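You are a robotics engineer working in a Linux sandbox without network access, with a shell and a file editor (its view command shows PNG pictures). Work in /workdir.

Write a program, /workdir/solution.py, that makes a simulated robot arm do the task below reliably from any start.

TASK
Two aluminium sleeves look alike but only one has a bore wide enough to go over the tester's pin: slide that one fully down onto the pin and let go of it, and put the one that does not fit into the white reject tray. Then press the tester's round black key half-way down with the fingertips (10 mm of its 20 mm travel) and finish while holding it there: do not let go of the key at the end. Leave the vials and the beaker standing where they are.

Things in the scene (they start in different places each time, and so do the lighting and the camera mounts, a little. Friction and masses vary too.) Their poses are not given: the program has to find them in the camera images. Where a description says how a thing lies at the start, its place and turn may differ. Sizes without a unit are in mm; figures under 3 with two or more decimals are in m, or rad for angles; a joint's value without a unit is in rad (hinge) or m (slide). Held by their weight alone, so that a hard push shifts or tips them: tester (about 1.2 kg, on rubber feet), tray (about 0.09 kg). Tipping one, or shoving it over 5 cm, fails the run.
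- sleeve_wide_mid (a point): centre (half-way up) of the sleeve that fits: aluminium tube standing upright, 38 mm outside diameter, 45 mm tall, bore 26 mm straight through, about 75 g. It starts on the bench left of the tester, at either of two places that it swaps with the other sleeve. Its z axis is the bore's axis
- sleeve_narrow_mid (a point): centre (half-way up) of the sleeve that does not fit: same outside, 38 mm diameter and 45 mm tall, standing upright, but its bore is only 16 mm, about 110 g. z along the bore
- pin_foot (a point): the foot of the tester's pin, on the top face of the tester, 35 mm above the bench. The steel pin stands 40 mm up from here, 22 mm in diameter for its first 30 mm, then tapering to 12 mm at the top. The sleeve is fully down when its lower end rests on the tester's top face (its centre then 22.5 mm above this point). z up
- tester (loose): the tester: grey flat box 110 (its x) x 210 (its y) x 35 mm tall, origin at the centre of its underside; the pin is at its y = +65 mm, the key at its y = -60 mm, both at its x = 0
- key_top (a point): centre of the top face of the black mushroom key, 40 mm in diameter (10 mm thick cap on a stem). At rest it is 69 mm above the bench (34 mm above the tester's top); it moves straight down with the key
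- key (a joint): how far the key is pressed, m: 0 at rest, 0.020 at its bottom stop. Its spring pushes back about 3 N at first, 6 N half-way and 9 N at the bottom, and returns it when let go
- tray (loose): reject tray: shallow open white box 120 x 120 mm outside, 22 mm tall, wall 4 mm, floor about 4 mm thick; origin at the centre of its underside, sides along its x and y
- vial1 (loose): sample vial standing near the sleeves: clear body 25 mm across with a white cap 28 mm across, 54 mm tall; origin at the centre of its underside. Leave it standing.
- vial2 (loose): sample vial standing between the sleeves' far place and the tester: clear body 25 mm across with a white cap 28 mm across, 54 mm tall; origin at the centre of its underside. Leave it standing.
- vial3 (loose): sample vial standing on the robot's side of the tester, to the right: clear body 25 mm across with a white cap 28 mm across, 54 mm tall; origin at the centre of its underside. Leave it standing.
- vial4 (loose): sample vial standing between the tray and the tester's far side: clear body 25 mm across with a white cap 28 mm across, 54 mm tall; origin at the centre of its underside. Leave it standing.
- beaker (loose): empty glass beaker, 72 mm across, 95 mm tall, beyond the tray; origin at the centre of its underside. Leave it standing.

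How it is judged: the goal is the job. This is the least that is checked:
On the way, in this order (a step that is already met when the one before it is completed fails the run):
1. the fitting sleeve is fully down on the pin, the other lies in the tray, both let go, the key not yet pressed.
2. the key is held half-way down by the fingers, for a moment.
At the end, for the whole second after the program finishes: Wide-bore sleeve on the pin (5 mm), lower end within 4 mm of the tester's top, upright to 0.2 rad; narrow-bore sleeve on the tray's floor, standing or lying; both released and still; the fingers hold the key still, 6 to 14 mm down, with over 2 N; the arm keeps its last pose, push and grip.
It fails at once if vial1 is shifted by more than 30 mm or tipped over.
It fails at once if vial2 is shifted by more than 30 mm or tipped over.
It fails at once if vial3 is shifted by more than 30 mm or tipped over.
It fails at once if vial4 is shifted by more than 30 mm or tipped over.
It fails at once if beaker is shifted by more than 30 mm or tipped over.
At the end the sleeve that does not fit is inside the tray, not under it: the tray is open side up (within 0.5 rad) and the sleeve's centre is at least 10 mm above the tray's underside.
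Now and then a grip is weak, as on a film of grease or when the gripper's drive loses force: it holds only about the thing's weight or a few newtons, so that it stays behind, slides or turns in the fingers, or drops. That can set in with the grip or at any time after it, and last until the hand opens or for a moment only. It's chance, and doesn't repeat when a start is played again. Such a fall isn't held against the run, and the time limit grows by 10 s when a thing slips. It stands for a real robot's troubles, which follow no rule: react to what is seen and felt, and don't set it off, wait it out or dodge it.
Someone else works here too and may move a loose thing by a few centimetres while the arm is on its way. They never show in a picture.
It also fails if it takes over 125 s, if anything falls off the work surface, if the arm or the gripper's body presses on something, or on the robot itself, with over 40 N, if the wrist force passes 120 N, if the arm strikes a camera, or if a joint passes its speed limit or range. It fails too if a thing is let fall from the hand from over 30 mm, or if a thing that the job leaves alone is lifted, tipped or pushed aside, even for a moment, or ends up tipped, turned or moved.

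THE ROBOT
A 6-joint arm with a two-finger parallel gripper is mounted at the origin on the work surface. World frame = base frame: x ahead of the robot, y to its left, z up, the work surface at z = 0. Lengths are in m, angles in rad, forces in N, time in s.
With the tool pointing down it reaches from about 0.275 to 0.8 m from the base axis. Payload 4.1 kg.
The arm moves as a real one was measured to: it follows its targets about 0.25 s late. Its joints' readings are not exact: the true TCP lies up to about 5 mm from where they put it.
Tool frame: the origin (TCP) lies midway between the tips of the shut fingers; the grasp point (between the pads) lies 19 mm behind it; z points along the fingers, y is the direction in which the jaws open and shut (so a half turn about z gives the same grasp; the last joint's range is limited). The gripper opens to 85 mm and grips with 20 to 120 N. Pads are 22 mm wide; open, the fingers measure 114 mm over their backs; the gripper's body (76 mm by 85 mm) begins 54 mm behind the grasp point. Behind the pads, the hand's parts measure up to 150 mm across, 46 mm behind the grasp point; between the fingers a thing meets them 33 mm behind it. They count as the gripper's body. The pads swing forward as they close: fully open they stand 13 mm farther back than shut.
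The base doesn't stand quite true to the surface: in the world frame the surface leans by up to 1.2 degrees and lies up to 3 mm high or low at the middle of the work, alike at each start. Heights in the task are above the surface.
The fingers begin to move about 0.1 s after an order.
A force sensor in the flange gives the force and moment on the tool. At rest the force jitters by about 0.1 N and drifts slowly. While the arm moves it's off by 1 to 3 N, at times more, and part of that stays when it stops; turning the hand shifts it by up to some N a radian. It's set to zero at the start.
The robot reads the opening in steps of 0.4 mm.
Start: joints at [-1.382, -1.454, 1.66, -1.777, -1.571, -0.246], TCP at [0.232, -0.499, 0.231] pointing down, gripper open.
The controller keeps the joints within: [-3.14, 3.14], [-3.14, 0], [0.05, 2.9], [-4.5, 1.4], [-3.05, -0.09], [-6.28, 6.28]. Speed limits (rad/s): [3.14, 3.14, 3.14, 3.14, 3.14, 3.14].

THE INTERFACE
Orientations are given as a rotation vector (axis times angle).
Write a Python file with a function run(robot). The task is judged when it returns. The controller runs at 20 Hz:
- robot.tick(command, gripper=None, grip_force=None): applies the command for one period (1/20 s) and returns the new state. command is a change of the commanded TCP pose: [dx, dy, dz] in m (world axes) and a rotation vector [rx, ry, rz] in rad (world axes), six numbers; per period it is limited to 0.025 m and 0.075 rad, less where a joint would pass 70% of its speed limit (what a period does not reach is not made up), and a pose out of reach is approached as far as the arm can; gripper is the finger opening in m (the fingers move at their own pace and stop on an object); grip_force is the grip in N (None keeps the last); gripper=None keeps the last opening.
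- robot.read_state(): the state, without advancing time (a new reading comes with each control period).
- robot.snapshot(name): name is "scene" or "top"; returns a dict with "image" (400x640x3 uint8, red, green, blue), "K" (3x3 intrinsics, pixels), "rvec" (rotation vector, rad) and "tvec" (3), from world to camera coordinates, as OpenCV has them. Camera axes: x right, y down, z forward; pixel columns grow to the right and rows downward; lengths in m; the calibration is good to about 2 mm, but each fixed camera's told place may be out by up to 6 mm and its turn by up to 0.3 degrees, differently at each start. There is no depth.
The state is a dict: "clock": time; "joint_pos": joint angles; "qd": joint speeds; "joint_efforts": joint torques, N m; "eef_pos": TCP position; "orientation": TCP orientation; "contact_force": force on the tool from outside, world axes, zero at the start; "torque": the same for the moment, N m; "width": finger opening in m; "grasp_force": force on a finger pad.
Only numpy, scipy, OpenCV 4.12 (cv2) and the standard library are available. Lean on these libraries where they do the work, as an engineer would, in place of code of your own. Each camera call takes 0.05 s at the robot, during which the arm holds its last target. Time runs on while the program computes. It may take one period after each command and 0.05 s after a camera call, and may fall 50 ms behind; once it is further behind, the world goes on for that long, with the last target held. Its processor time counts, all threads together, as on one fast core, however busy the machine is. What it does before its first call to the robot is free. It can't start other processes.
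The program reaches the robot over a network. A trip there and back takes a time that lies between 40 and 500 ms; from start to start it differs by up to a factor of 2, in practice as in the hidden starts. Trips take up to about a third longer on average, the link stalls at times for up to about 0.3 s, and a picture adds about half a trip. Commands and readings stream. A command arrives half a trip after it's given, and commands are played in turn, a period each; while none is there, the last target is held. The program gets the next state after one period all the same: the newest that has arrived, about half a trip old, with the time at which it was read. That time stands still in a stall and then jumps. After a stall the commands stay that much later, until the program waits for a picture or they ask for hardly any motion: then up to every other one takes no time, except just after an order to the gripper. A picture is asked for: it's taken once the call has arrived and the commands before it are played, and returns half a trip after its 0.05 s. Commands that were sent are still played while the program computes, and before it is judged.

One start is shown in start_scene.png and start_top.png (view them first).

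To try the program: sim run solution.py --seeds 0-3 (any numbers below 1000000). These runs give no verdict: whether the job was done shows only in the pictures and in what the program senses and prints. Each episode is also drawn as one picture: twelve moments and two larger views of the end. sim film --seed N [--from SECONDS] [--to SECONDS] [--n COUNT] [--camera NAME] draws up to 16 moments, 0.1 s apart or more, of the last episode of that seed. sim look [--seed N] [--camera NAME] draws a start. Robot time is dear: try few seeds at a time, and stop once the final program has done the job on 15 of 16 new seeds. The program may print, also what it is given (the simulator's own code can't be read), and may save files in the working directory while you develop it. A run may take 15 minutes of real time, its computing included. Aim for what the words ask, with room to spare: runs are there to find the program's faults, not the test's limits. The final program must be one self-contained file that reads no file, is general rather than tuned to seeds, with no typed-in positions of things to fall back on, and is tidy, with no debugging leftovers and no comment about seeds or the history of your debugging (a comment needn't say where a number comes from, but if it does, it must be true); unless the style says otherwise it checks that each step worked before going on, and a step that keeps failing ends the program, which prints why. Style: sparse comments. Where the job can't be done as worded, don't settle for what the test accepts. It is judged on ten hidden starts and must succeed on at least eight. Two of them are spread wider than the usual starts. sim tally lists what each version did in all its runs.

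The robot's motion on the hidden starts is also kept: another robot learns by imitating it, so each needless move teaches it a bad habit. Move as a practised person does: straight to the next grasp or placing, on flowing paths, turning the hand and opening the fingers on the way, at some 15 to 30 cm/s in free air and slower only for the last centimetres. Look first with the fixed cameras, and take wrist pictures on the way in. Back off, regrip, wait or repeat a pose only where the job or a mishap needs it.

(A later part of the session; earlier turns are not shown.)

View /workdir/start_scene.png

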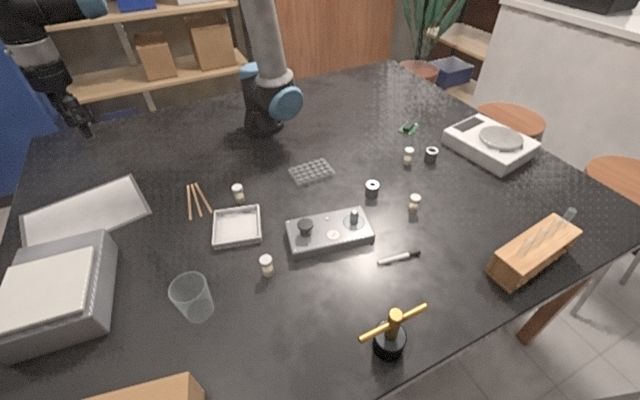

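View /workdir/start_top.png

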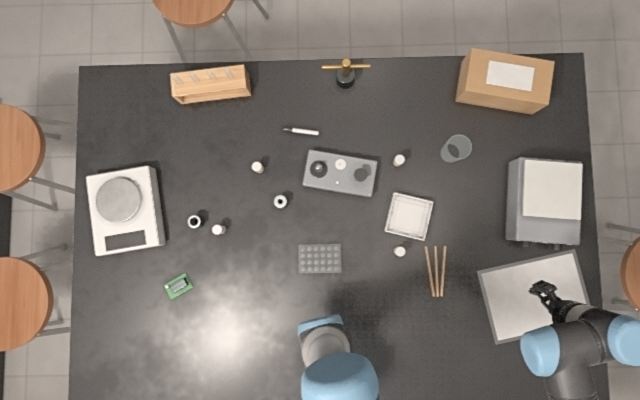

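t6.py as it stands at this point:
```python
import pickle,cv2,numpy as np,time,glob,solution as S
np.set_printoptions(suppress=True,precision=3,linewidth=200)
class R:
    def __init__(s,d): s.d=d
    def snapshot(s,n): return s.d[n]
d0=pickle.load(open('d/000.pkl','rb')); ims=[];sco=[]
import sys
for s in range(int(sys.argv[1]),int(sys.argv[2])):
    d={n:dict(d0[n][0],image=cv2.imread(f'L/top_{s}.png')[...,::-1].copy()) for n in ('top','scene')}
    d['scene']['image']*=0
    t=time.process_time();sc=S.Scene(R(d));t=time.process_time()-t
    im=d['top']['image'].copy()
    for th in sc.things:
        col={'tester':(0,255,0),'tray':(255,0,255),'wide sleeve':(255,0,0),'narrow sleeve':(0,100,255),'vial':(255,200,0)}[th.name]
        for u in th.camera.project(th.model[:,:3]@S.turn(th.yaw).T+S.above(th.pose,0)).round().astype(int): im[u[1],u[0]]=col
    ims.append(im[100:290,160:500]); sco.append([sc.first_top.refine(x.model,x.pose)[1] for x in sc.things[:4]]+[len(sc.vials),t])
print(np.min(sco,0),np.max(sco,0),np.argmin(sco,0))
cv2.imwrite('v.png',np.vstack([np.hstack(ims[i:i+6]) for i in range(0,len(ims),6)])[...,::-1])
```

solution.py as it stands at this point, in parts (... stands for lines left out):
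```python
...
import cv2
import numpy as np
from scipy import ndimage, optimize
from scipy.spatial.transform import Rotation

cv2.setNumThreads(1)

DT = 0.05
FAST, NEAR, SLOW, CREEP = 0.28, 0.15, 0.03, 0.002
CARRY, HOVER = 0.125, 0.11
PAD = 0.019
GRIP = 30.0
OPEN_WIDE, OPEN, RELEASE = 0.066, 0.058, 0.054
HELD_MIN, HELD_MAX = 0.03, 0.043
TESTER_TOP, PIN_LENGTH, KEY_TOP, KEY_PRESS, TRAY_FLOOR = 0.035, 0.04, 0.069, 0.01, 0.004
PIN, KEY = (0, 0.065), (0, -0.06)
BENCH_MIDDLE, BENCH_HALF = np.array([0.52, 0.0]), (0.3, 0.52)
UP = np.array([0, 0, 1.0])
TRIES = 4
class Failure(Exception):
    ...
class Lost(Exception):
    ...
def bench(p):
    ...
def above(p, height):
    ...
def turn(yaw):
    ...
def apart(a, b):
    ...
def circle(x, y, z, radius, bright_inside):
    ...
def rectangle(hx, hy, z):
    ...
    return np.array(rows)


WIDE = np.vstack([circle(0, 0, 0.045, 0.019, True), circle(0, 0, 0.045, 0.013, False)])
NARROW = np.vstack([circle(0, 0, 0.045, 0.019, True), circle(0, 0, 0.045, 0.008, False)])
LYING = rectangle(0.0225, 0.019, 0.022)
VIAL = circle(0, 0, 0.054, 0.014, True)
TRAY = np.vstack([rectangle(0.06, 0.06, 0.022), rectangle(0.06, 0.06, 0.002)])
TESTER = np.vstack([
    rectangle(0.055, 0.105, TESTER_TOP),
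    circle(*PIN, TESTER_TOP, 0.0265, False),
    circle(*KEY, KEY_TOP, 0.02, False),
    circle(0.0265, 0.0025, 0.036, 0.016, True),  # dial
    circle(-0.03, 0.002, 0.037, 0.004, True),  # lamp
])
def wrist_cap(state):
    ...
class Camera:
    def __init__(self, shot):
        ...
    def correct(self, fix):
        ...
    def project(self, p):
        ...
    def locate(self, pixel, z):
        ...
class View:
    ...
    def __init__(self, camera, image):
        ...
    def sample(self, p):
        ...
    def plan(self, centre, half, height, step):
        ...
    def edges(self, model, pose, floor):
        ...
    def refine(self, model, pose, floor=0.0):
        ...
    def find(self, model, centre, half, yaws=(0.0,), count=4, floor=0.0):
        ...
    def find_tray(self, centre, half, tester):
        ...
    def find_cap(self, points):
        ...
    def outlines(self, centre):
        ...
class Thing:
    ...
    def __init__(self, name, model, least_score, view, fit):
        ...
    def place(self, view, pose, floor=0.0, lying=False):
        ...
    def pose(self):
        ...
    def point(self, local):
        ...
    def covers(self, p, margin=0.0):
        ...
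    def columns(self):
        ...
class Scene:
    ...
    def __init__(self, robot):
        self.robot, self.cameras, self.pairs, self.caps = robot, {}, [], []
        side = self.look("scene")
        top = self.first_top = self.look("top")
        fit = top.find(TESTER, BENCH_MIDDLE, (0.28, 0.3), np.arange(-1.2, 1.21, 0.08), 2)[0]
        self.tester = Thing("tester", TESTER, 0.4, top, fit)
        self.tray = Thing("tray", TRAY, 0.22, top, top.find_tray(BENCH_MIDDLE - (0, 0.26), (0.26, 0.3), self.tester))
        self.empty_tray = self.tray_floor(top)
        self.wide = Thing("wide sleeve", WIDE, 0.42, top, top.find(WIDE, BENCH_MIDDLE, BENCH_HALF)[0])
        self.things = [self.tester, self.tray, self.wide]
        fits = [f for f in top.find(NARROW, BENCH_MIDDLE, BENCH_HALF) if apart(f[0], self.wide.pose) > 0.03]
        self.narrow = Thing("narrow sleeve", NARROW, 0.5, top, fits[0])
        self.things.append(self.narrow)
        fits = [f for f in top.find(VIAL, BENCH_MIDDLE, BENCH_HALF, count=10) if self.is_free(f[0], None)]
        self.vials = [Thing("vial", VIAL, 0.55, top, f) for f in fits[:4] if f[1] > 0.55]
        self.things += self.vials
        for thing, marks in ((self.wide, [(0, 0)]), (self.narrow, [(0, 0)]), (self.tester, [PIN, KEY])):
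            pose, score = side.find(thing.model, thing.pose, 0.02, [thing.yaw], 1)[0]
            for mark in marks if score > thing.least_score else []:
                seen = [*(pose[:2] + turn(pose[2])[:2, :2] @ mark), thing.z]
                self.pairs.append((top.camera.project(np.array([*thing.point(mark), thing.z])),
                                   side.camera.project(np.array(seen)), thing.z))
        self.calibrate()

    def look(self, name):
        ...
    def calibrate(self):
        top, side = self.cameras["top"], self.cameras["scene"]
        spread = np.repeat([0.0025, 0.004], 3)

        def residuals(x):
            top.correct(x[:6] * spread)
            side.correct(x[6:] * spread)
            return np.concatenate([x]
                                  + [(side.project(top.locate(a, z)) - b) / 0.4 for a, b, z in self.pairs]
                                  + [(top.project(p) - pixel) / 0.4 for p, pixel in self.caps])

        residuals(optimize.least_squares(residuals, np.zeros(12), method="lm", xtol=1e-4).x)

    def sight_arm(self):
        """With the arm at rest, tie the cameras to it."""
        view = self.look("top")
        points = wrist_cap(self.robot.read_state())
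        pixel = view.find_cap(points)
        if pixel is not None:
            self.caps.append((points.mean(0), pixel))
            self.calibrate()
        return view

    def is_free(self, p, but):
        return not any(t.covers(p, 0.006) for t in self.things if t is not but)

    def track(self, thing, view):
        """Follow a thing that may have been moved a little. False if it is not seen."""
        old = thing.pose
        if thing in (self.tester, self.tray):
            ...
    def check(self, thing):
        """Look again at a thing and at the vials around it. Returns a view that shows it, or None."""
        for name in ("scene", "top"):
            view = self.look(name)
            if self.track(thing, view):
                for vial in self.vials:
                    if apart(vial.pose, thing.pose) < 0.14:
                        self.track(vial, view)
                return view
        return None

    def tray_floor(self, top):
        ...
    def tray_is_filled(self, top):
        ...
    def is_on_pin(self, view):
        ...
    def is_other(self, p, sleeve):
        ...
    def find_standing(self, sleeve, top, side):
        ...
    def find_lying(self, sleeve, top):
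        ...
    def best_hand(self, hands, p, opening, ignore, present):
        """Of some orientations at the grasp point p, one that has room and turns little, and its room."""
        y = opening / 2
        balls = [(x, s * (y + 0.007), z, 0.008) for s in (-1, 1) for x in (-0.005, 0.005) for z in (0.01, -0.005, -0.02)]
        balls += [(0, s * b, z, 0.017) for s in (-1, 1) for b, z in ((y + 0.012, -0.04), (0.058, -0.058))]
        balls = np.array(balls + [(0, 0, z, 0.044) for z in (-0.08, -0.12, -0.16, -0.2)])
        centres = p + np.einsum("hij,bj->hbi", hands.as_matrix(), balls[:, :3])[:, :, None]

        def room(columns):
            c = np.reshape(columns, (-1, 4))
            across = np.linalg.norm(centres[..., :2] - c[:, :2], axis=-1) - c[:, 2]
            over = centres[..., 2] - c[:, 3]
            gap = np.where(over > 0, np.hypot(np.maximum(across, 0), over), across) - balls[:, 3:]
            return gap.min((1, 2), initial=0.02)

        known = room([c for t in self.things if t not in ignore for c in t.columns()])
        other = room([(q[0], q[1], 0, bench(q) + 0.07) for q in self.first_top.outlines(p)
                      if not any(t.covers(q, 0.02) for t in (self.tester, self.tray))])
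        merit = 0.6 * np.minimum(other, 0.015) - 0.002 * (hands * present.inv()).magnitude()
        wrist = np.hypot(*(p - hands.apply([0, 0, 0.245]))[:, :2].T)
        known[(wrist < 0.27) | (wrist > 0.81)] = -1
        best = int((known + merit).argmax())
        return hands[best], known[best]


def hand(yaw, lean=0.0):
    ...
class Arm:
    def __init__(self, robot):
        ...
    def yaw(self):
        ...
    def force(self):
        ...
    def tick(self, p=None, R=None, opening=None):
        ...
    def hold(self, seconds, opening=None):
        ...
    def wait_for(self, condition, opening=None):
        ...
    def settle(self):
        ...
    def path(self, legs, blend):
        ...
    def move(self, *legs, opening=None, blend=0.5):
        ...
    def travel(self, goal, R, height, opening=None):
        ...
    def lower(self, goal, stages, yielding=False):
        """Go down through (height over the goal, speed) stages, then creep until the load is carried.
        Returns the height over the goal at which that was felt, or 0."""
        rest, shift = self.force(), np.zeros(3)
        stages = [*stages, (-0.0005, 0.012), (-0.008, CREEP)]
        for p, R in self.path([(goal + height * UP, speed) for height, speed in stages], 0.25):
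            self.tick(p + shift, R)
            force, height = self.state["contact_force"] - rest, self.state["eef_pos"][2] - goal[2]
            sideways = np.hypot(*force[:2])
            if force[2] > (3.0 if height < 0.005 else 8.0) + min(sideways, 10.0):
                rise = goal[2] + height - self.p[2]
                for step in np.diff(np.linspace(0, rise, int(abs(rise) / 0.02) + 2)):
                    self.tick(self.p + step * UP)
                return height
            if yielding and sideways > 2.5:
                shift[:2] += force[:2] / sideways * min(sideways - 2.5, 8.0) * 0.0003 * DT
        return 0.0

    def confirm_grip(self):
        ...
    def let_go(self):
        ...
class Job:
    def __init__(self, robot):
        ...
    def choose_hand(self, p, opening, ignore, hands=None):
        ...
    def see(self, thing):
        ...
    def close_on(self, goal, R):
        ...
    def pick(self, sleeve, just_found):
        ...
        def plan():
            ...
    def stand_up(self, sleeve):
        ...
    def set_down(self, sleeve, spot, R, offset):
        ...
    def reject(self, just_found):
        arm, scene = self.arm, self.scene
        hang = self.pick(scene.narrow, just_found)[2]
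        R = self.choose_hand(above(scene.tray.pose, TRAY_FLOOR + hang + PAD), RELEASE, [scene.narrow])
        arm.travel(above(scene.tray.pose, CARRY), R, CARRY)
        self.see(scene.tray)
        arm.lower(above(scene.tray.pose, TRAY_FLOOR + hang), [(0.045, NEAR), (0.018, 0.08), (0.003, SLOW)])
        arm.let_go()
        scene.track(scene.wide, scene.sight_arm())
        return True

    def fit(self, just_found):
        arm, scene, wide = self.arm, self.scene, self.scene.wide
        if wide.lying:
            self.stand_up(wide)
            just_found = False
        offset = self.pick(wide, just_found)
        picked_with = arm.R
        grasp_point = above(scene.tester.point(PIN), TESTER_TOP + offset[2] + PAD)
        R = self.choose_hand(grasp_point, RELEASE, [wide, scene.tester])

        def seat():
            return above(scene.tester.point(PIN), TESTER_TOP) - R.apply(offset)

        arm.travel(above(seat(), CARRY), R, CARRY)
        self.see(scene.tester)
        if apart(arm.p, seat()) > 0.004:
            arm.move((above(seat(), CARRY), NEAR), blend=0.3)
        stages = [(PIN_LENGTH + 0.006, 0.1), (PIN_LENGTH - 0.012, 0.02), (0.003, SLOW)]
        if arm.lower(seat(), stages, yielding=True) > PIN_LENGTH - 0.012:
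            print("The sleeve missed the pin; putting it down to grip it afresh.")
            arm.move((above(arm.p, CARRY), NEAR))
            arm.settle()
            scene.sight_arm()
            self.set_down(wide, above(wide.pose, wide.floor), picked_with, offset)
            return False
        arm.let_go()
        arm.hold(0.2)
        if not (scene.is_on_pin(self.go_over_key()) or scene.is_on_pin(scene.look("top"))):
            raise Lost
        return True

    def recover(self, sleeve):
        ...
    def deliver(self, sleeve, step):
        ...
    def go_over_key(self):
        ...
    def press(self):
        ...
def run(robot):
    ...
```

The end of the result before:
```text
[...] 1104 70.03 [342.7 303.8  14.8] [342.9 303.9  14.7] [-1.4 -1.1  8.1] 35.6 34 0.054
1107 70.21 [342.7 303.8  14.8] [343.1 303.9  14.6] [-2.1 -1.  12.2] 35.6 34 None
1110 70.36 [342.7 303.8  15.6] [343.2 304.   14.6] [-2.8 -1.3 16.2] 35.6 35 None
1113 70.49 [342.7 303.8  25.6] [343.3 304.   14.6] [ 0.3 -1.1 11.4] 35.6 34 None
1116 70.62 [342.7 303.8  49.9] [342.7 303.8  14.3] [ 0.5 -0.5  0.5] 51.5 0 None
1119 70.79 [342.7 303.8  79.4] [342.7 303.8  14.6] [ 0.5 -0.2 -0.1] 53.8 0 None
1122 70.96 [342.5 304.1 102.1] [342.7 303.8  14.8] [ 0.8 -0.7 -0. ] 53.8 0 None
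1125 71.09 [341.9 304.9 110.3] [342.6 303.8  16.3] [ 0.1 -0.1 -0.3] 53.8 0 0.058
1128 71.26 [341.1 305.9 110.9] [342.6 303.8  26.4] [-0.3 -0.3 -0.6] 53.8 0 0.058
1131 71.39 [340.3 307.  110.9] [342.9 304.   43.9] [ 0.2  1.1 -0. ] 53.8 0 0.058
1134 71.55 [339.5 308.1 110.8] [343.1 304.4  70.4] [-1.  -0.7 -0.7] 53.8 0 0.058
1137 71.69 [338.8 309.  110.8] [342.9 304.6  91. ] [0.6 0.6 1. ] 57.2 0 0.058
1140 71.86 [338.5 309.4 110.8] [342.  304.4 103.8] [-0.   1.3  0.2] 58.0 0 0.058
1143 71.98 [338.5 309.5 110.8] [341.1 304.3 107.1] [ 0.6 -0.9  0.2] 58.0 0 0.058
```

```bash
cd /workdir; python3 - <<'E'
s=open('solution.py').read()
def rep(a,b):
    global s
    assert s.count(a)==1,a
    s=s.replace(a,b)
rep("(-0.0005, 0.012)","(0.0002, 0.012)")
rep("        hang = self.pick(scene.narrow, just_found)[2]\n","        hang = self.pick(scene.narrow, just_found)[2] + (0.003 if scene.narrow.lying else 0)\n")
open('solution.py','w').write(s)
E
cat > faults.py <<'E'

st={'n':0}
def HOOK(s,g):
    if st['n']==0 and s.log and s.log[-1]['grasp_force']>10 and s.p[2]>.11 and s.p[1]<st.setdefault('y',(.13,-.12,.0)[int(abs(s.shots[0]['tvec'][0])*1e5)%3]): st['n']=1; print('drop at',s.p.round(2))
    if 1<=st['n']<8: st['n']+=1; return .06
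    if st['n']==8: st['n']+=1; return 0.0
    return g
_lower=Arm.lower
def lower(a,goal,stages,yielding=False):
    if yielding and 'm' not in st:
        st['m']=1; goal=goal+[0.007,0.008,0]
    h=_lower(a,goal,stages,yielding); print('touch',round(h*1e3,1)); return h
Arm.lower=lower
_rec=Job.recover
def rec(j,sl):
    r=_rec(j,sl); print('recovered',r,sl.pose.round(3),sl.floor,sl.lying,round(j.arm.state['clock'],1)); return r
Job.recover=rec
E
cat solution.py devtail.py faults.py > t_faults.py; sim run t_faults.py --seeds 17-20
```

```text
seed 17: ran (68.33 s, 0.42 s of it while the program computed)
  peaks (forces smoothed over 0.04 s; joint_speed as a share of its limit): {'wrist_N': 35.31, 'joint_speed': 0.28}
  printed:
    drop at [ 0.53 -0.01  0.13]
    Lost the narrow sleeve; looking for it.
    recovered False [ 0.582  0.06  -1.816] 0.0 True 15.1
    touch -2.3
    touch 40.4
    The sleeve missed the pin; putting it down to grip it afresh.
    touch -1.7
    touch 0.7
    Done: holding the key 8.6 mm down with 5.5 N.
    log r/014.pkl
seed 18: ran (57.54 s, 0.25 s of it while the program computed)
  peaks (forces smoothed over 0.04 s; joint_speed as a share of its limit): {'wrist_N': 87.44, 'joint_speed': 0.24}; upsets: ['sleeve_wide was moved 35 mm at 4.4 s']
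  printed:
    drop at [0.52 0.12 0.13]
    Lost the narrow sleeve; looking for it.
    recovered False [0.523 0.128 0.   ] 0.0 False 11.0
    touch 0.9
    touch 40.8
    The sleeve missed the pin; putting it down to grip it afresh.
    touch -2.7
    touch 1.0
    Done: holding the key 8.4 mm down with 6.7 N.
    log r/012.pkl
seed 19: ran (61.72 s, 0.31 s of it while the program computed)
  peaks (forces smoothed over 0.04 s; joint_speed as a share of its limit): {'wrist_N': 75.14, 'joint_speed': 0.26}
  printed:
    drop at [ 0.53 -0.12  0.13]
    Lost the narrow sleeve; looking for it.
    recovered False [ 0.536 -0.12   0.   ] 0.0 False 12.9
    touch 0.8
    touch 41.0
    The sleeve missed the pin; putting it down to grip it afresh.
    touch -2.9
    touch 1.2
    Done: holding the key 9.1 mm down with 5.6 N.
    log r/013.pkl
seed 20: ran (58.45 s, 0.17 s of it while the program computed)
  peaks (forces smoothed over 0.04 s; joint_speed as a share of its limit): {'wrist_N': 63.61, 'joint_speed': 0.28}; upsets: ['sleeve_wide was moved 26 mm at 6.3 s']
  printed:
    drop at [0.42 0.12 0.13]
    Lost the narrow sleeve; looking for it.
    recovered False [0.425 0.116 0.   ] 0.0 False 10.1
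    touch 1.5
    touch 40.2
    The sleeve missed the pin; putting it down to grip it afresh.
    touch -2.9
    touch 0.6
    Done: holding the key 9.3 mm down with 5.2 N.
    log r/011.pkl
seed 17 drawn, picture: /workdir/pics/film_19_17.png
seed 18 drawn, picture: /workdir/pics/film_19_18.png
seed 19 drawn, picture: /workdir/pics/film_19_19.png
seed 20 drawn, picture: /workdir/pics/film_19_20.png
4 run
```

```bash
cd /workdir; cat > t7.py <<'E'
import pickle,numpy as np,solution as S
class R:
    def __init__(s,d): s.d=d
    def snapshot(s,n): return s.d[n]
for f,t in (('002',5.1),('004',4.3),('010',4.4),('012',4.4),('011',6.3)):
    log,sh=pickle.load(open(f'r/{f}.pkl','rb')); sc=S.Scene(R({h['name']:h for h in sh[:2]}))
    T=[s['clock'] for s in log]; p=np.array([np.interp(t,T,[s['eef_pos'][k] for s in log]) for k in range(3)])
    print(f,p.round(3),sc.wide.pose.round(3),round(S.apart(p,sc.wide.pose),3),round(np.linalg.norm(p-S.above(sc.wide.pose,.0225)),3),[round(h['s']['clock'],1) for h in sh[:4]])
E
python3 t7.py
```

View /workdir/pics/film_19_17.png

```text
002 [0.371 0.174 0.132] [ 0.466  0.432 -0.   ] 0.275 0.296 [0.5, 1.3, 5.8, 8.3]
004 [0.425 0.101 0.146] [ 0.558  0.29  -0.   ] 0.23 0.261 [0.4, 1.0, 5.5, 7.7]
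010 [0.404 0.07  0.155] [0.461 0.272 0.   ] 0.21 0.247 [0.5, 1.1, 5.9, 8.2]
012 [0.416 0.022 0.154] [ 0.476  0.16  -0.   ] 0.151 0.199 [0.5, 1.1, 5.8, 8.0]
011 [0.401 0.21  0.07 ] [ 0.667  0.261 -0.   ] 0.271 0.275 [0.5, 1.2, 5.2, 7.5]
```

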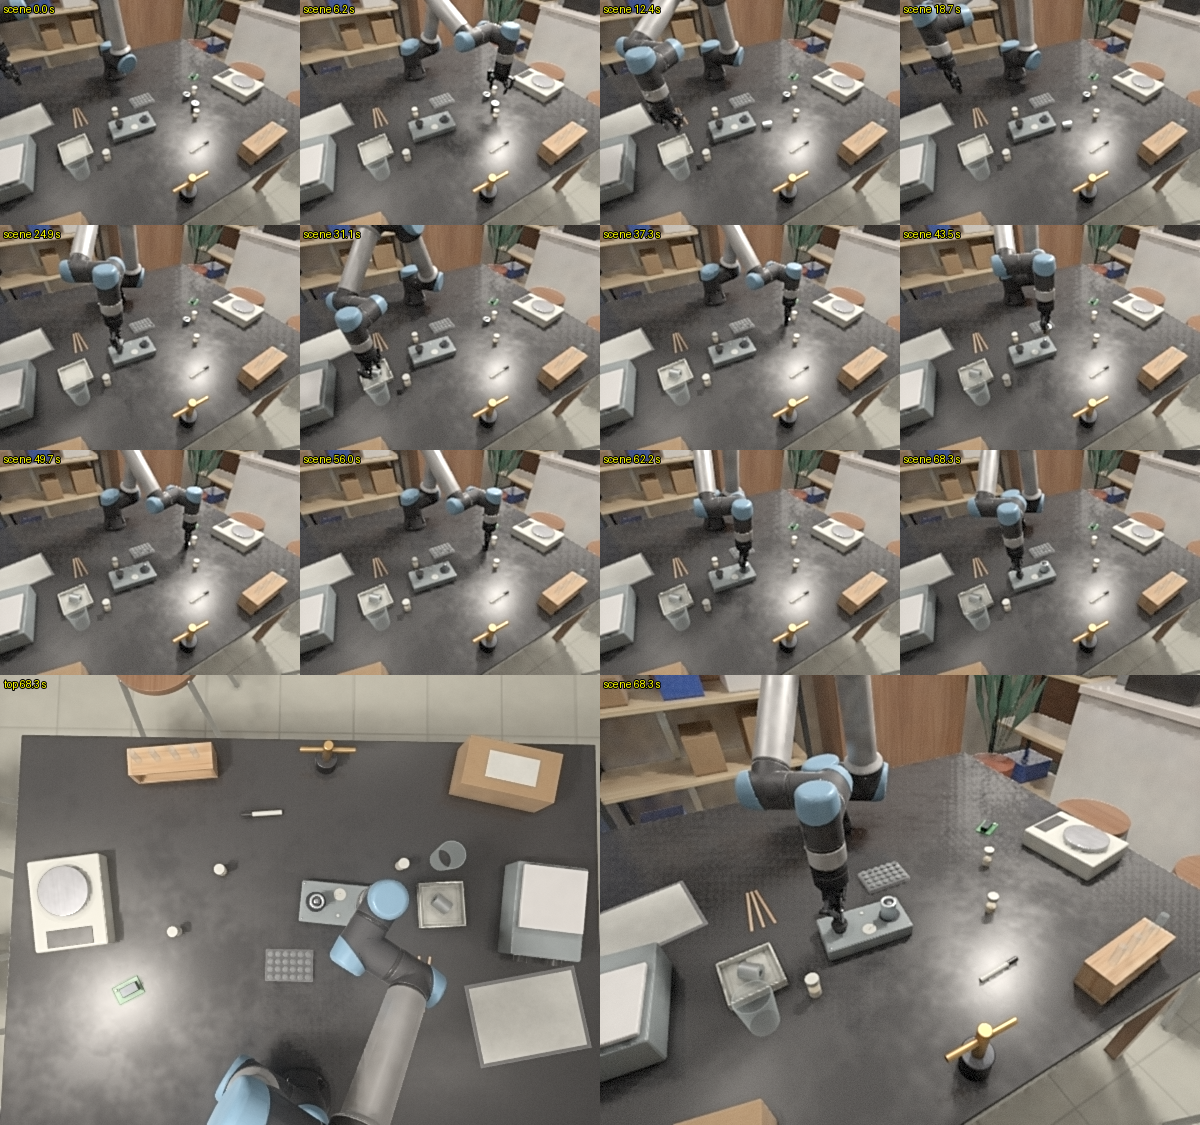

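```bash
cd /workdir; python3 - <<'E'
s=open('solution.py').read()
def rep(a,b):
    global s
    assert s.count(a)==1,a
    s=s.replace(a,b)
rep("GRIP = 30.0","GRIP = 25.0")
rep("(PIN_LENGTH - 0.012, 0.02)","(PIN_LENGTH - 0.012, 0.018)")
rep("TRAY = np.v","BEAKER = circle(0, 0, 0.095, 0.036, True)\nTRAY = np.v")
rep('''        self.vials = [Thing("vial", VIAL, 0.55, top, f) for f in fits[:4] if f[1] > 0.55]
        self.things += self.vials
''','''        self.things += [Thing("vial", VIAL, 0.55, top, f) for f in fits[:4] if f[1] > 0.55]
        fits = top.find(BEAKER, self.tray.pose + (0.15, 0, 0), (0.1, 0.18), count=6)
        fits = [f for f in fits if self.is_free(f[0], None, 0.025)]
        self.things += [Thing("beaker", BEAKER, 0.15, top, f) for f in fits[:1] if f[1] > 0.15]
''')
rep('''    def is_free(self, p, but):
        return not any(t.covers(p, 0.006) for''','''    def is_free(self, p, but, margin=0.006):
        return not any(t.covers(p, margin) for''')
rep('''                for vial in self.vials:
                    if apart(vial.pose, thing.pose) < 0.14:
                        self.track(vial, view)
''','''                for other in self.things if thing in (self.wide, self.narrow) else []:
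                    if other is not thing and other.model is not BEAKER and apart(other.pose, thing.pose) < 0.14:
                        self.track(other, view)
''')
rep("Look again at a thing and at the vials around it. Returns a view that shows it, or None.","Look again at a thing, and at a sleeve's neighbours. Returns a view that shows it, or None.")
rep("(0.058, -0.058)","(0.058, -0.053)")
rep('method="lm", xtol=1e-4','loss="soft_l1", f_scale=2.0, xtol=1e-4, ftol=1e-4')
open('solution.py','w').write(s)
E
sed -i "s/'vial':(255,200,0)/'vial':(255,200,0),'beaker':(0,255,255)/; s/+\[len(sc.vials),t\])/+[len(sc.things),t,sc.first_top.refine(S.BEAKER,sc.things[-1].pose)[1],S.apart(sc.things[-1].pose,sc.tray.pose)])/; s/im\[100:290,160:500\]/im[90:280,180:520]/" t6.py; python3 t6.py 100 160
```

View /workdir/v.png

```text
[0.701 0.278 0.951 0.935 9.    0.23  0.165 0.117] [0.948 0.822 0.999 0.999 9.    0.284 0.746 0.269] [ 8 41 57 25  0 11 52 28]
```

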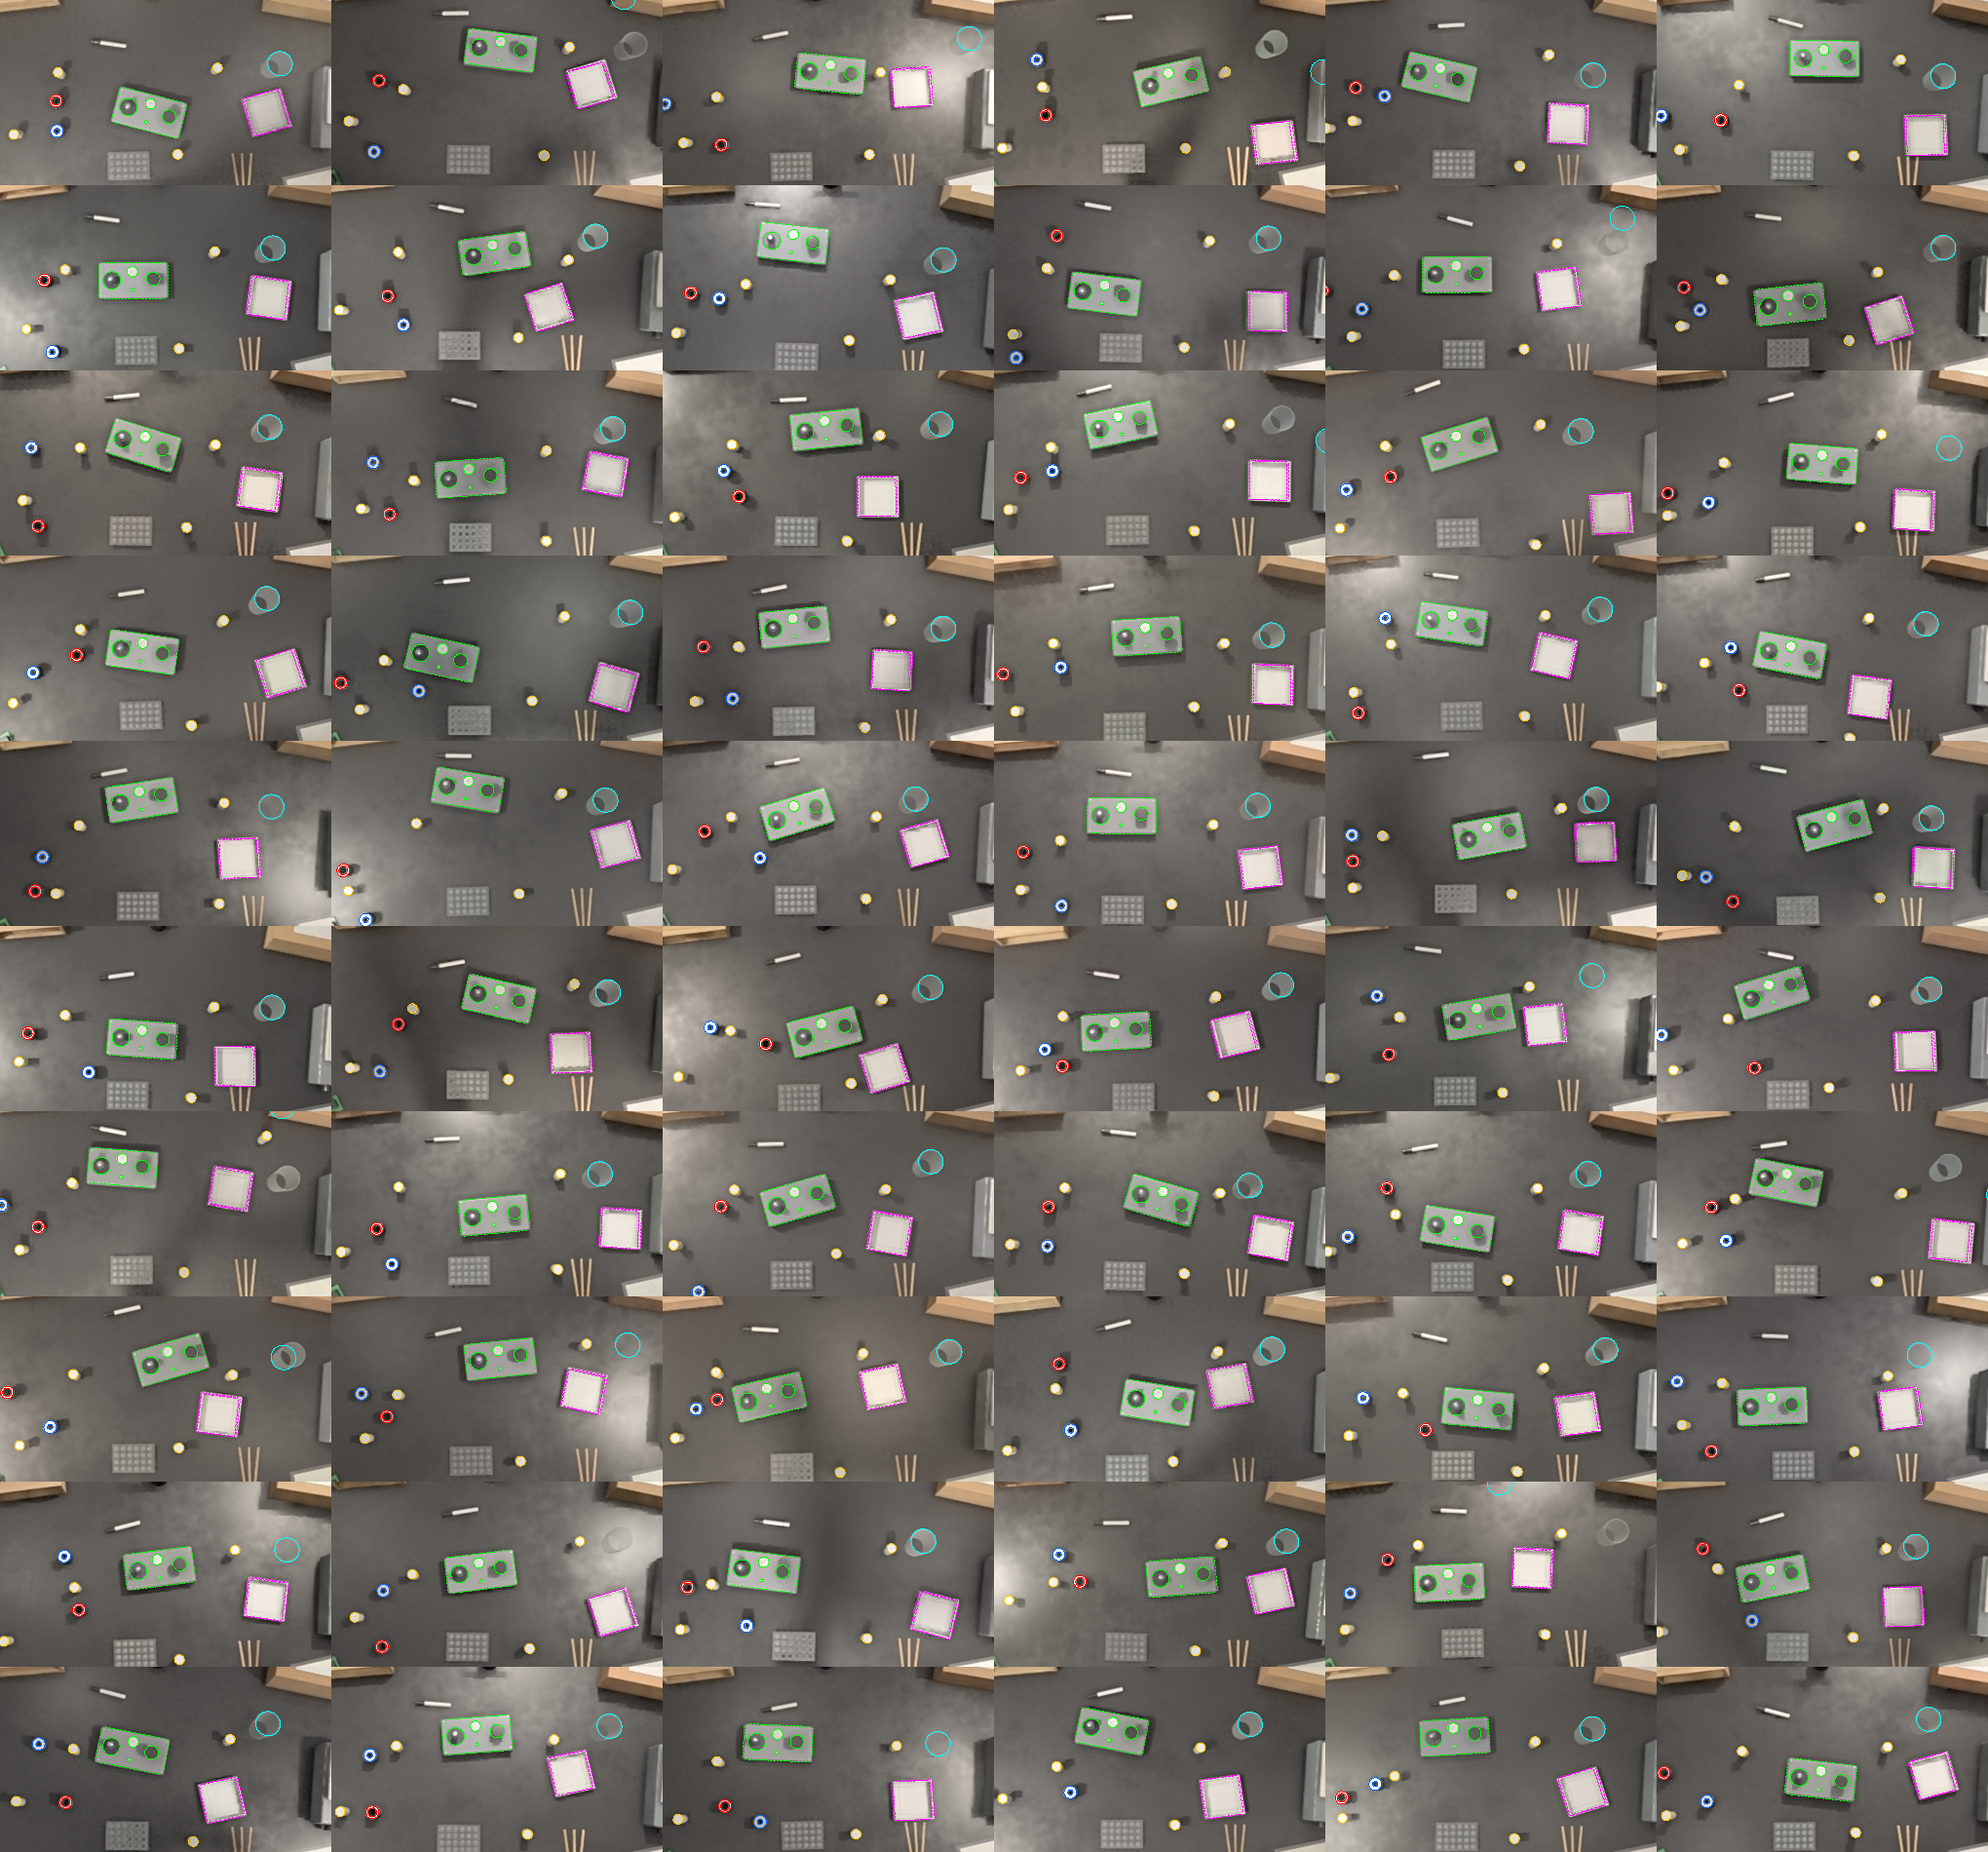

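```bash
cd /workdir; sed -i 's/self.tray.pose + (0.15, 0, 0), (0.1, 0.18), count=6/self.tray.pose + (0.08, 0, 0), (0.12, 0.19), count=12/' solution.py; for s in $(seq 160 219); do f=$(sim look --seed $s --camera top | awk '{print $2}'); mv $f L/top_$s.png; done; python3 t6.py 100 160; python3 t6.py 160 220; sim run solution.py --seeds 1000-1007
```

View /workdir/v.png

```text
[0.701 0.278 0.951 0.935 9.    0.245 0.157 0.104] [0.948 0.822 0.999 0.999 9.    0.306 0.691 0.263] [ 8 41 57 25  0  7 52 41]
[0.779 0.304 0.931 0.983 8.    0.25  0.039 0.106] [0.944 0.773 0.999 0.999 9.    0.313 0.734 0.624] [48 29 52 42 13 32 13 38]
seed 1000: ran (35.5 s, 0.24 s of it while the program computed)
  peaks (forces smoothed over 0.04 s; joint_speed as a share of its limit): {'wrist_N': 17.0, 'joint_speed': 0.23}; upsets: ['sleeve_wide was moved 30 mm at 4.6 s']
  printed:
    Done: holding the key 9.7 mm down with 7.3 N.
seed 1001: ran (36.18 s, 0.36 s of it while the program computed)
  peaks (forces smoothed over 0.04 s; joint_speed as a share of its limit): {'wrist_N': 51.54, 'joint_speed': 0.23}; upsets: ['sleeve_wide was moved 31 mm at 5.8 s']
  printed:
    Done: holding the key 9.1 mm down with 5.3 N.
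seed 1002: ran (31.52 s, 0.25 s of it while the program computed)
  peaks (forces smoothed over 0.04 s; joint_speed as a share of its limit): {'wrist_N': 17.4, 'joint_speed': 0.23}
  printed:
    Done: holding the key 9.2 mm down with 4.9 N.
seed 1003: ran (37.79 s, 0.24 s of it while the program computed)
  peaks (forces smoothed over 0.04 s; joint_speed as a share of its limit): {'wrist_N': 16.02, 'joint_speed': 0.27}; upsets: ['sleeve_wide was moved 34 mm at 5.0 s']
  printed:
    Done: holding the key 9.4 mm down with 4.7 N.
seed 1004: ran (32.23 s, 0.23 s of it while the program computed)
  peaks (forces smoothed over 0.04 s; joint_speed as a share of its limit): {'wrist_N': 19.85, 'joint_speed': 0.23}; upsets: ['sleeve_wide was moved 32 mm at 4.5 s']
  printed:
    Done: holding the key 8.8 mm down with 6.1 N.
seed 1005: ran (34.16 s, 0.26 s of it while the program computed)
  peaks (forces smoothed over 0.04 s; joint_speed as a share of its limit): {'wrist_N': 25.12, 'joint_speed': 0.27}
  printed:
    Done: holding the key 8.9 mm down with 6.4 N.
seed 1006: ran (33.7 s, 0.15 s of it while the program computed)
  peaks (forces smoothed over 0.04 s; joint_speed as a share of its limit): {'wrist_N': 20.65, 'joint_speed': 0.23}; upsets: ['sleeve_wide was moved 27 mm at 4.2 s']
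  printed:
    Done: holding the key 9.9 mm down with 5.1 N.
seed 1007: ran (36.27 s, 0.23 s of it while the program computed)
  peaks (forces smoothed over 0.04 s; joint_speed as a share of its limit): {'wrist_N': 20.96, 'joint_speed': 0.24}; upsets: ['sleeve_wide was moved 19 mm at 4.4 s']
  printed:
    Done: holding the key 9.8 mm down with 5.2 N.
seed 1000 drawn, picture: /workdir/pics/film_27_1000.png
seed 1001 drawn, picture: /workdir/pics/film_27_1001.png
seed 1002 drawn, picture: /workdir/pics/film_27_1002.png
seed 1003 drawn, picture: /workdir/pics/film_27_1003.png
seed 1004 drawn, picture: /workdir/pics/film_27_1004.png
seed 1005 drawn, picture: /workdir/pics/film_27_1005.png
seed 1006 drawn, picture: /workdir/pics/film_27_1006.png
seed 1007 drawn, picture: /workdir/pics/film_27_1007.png
8 run
```

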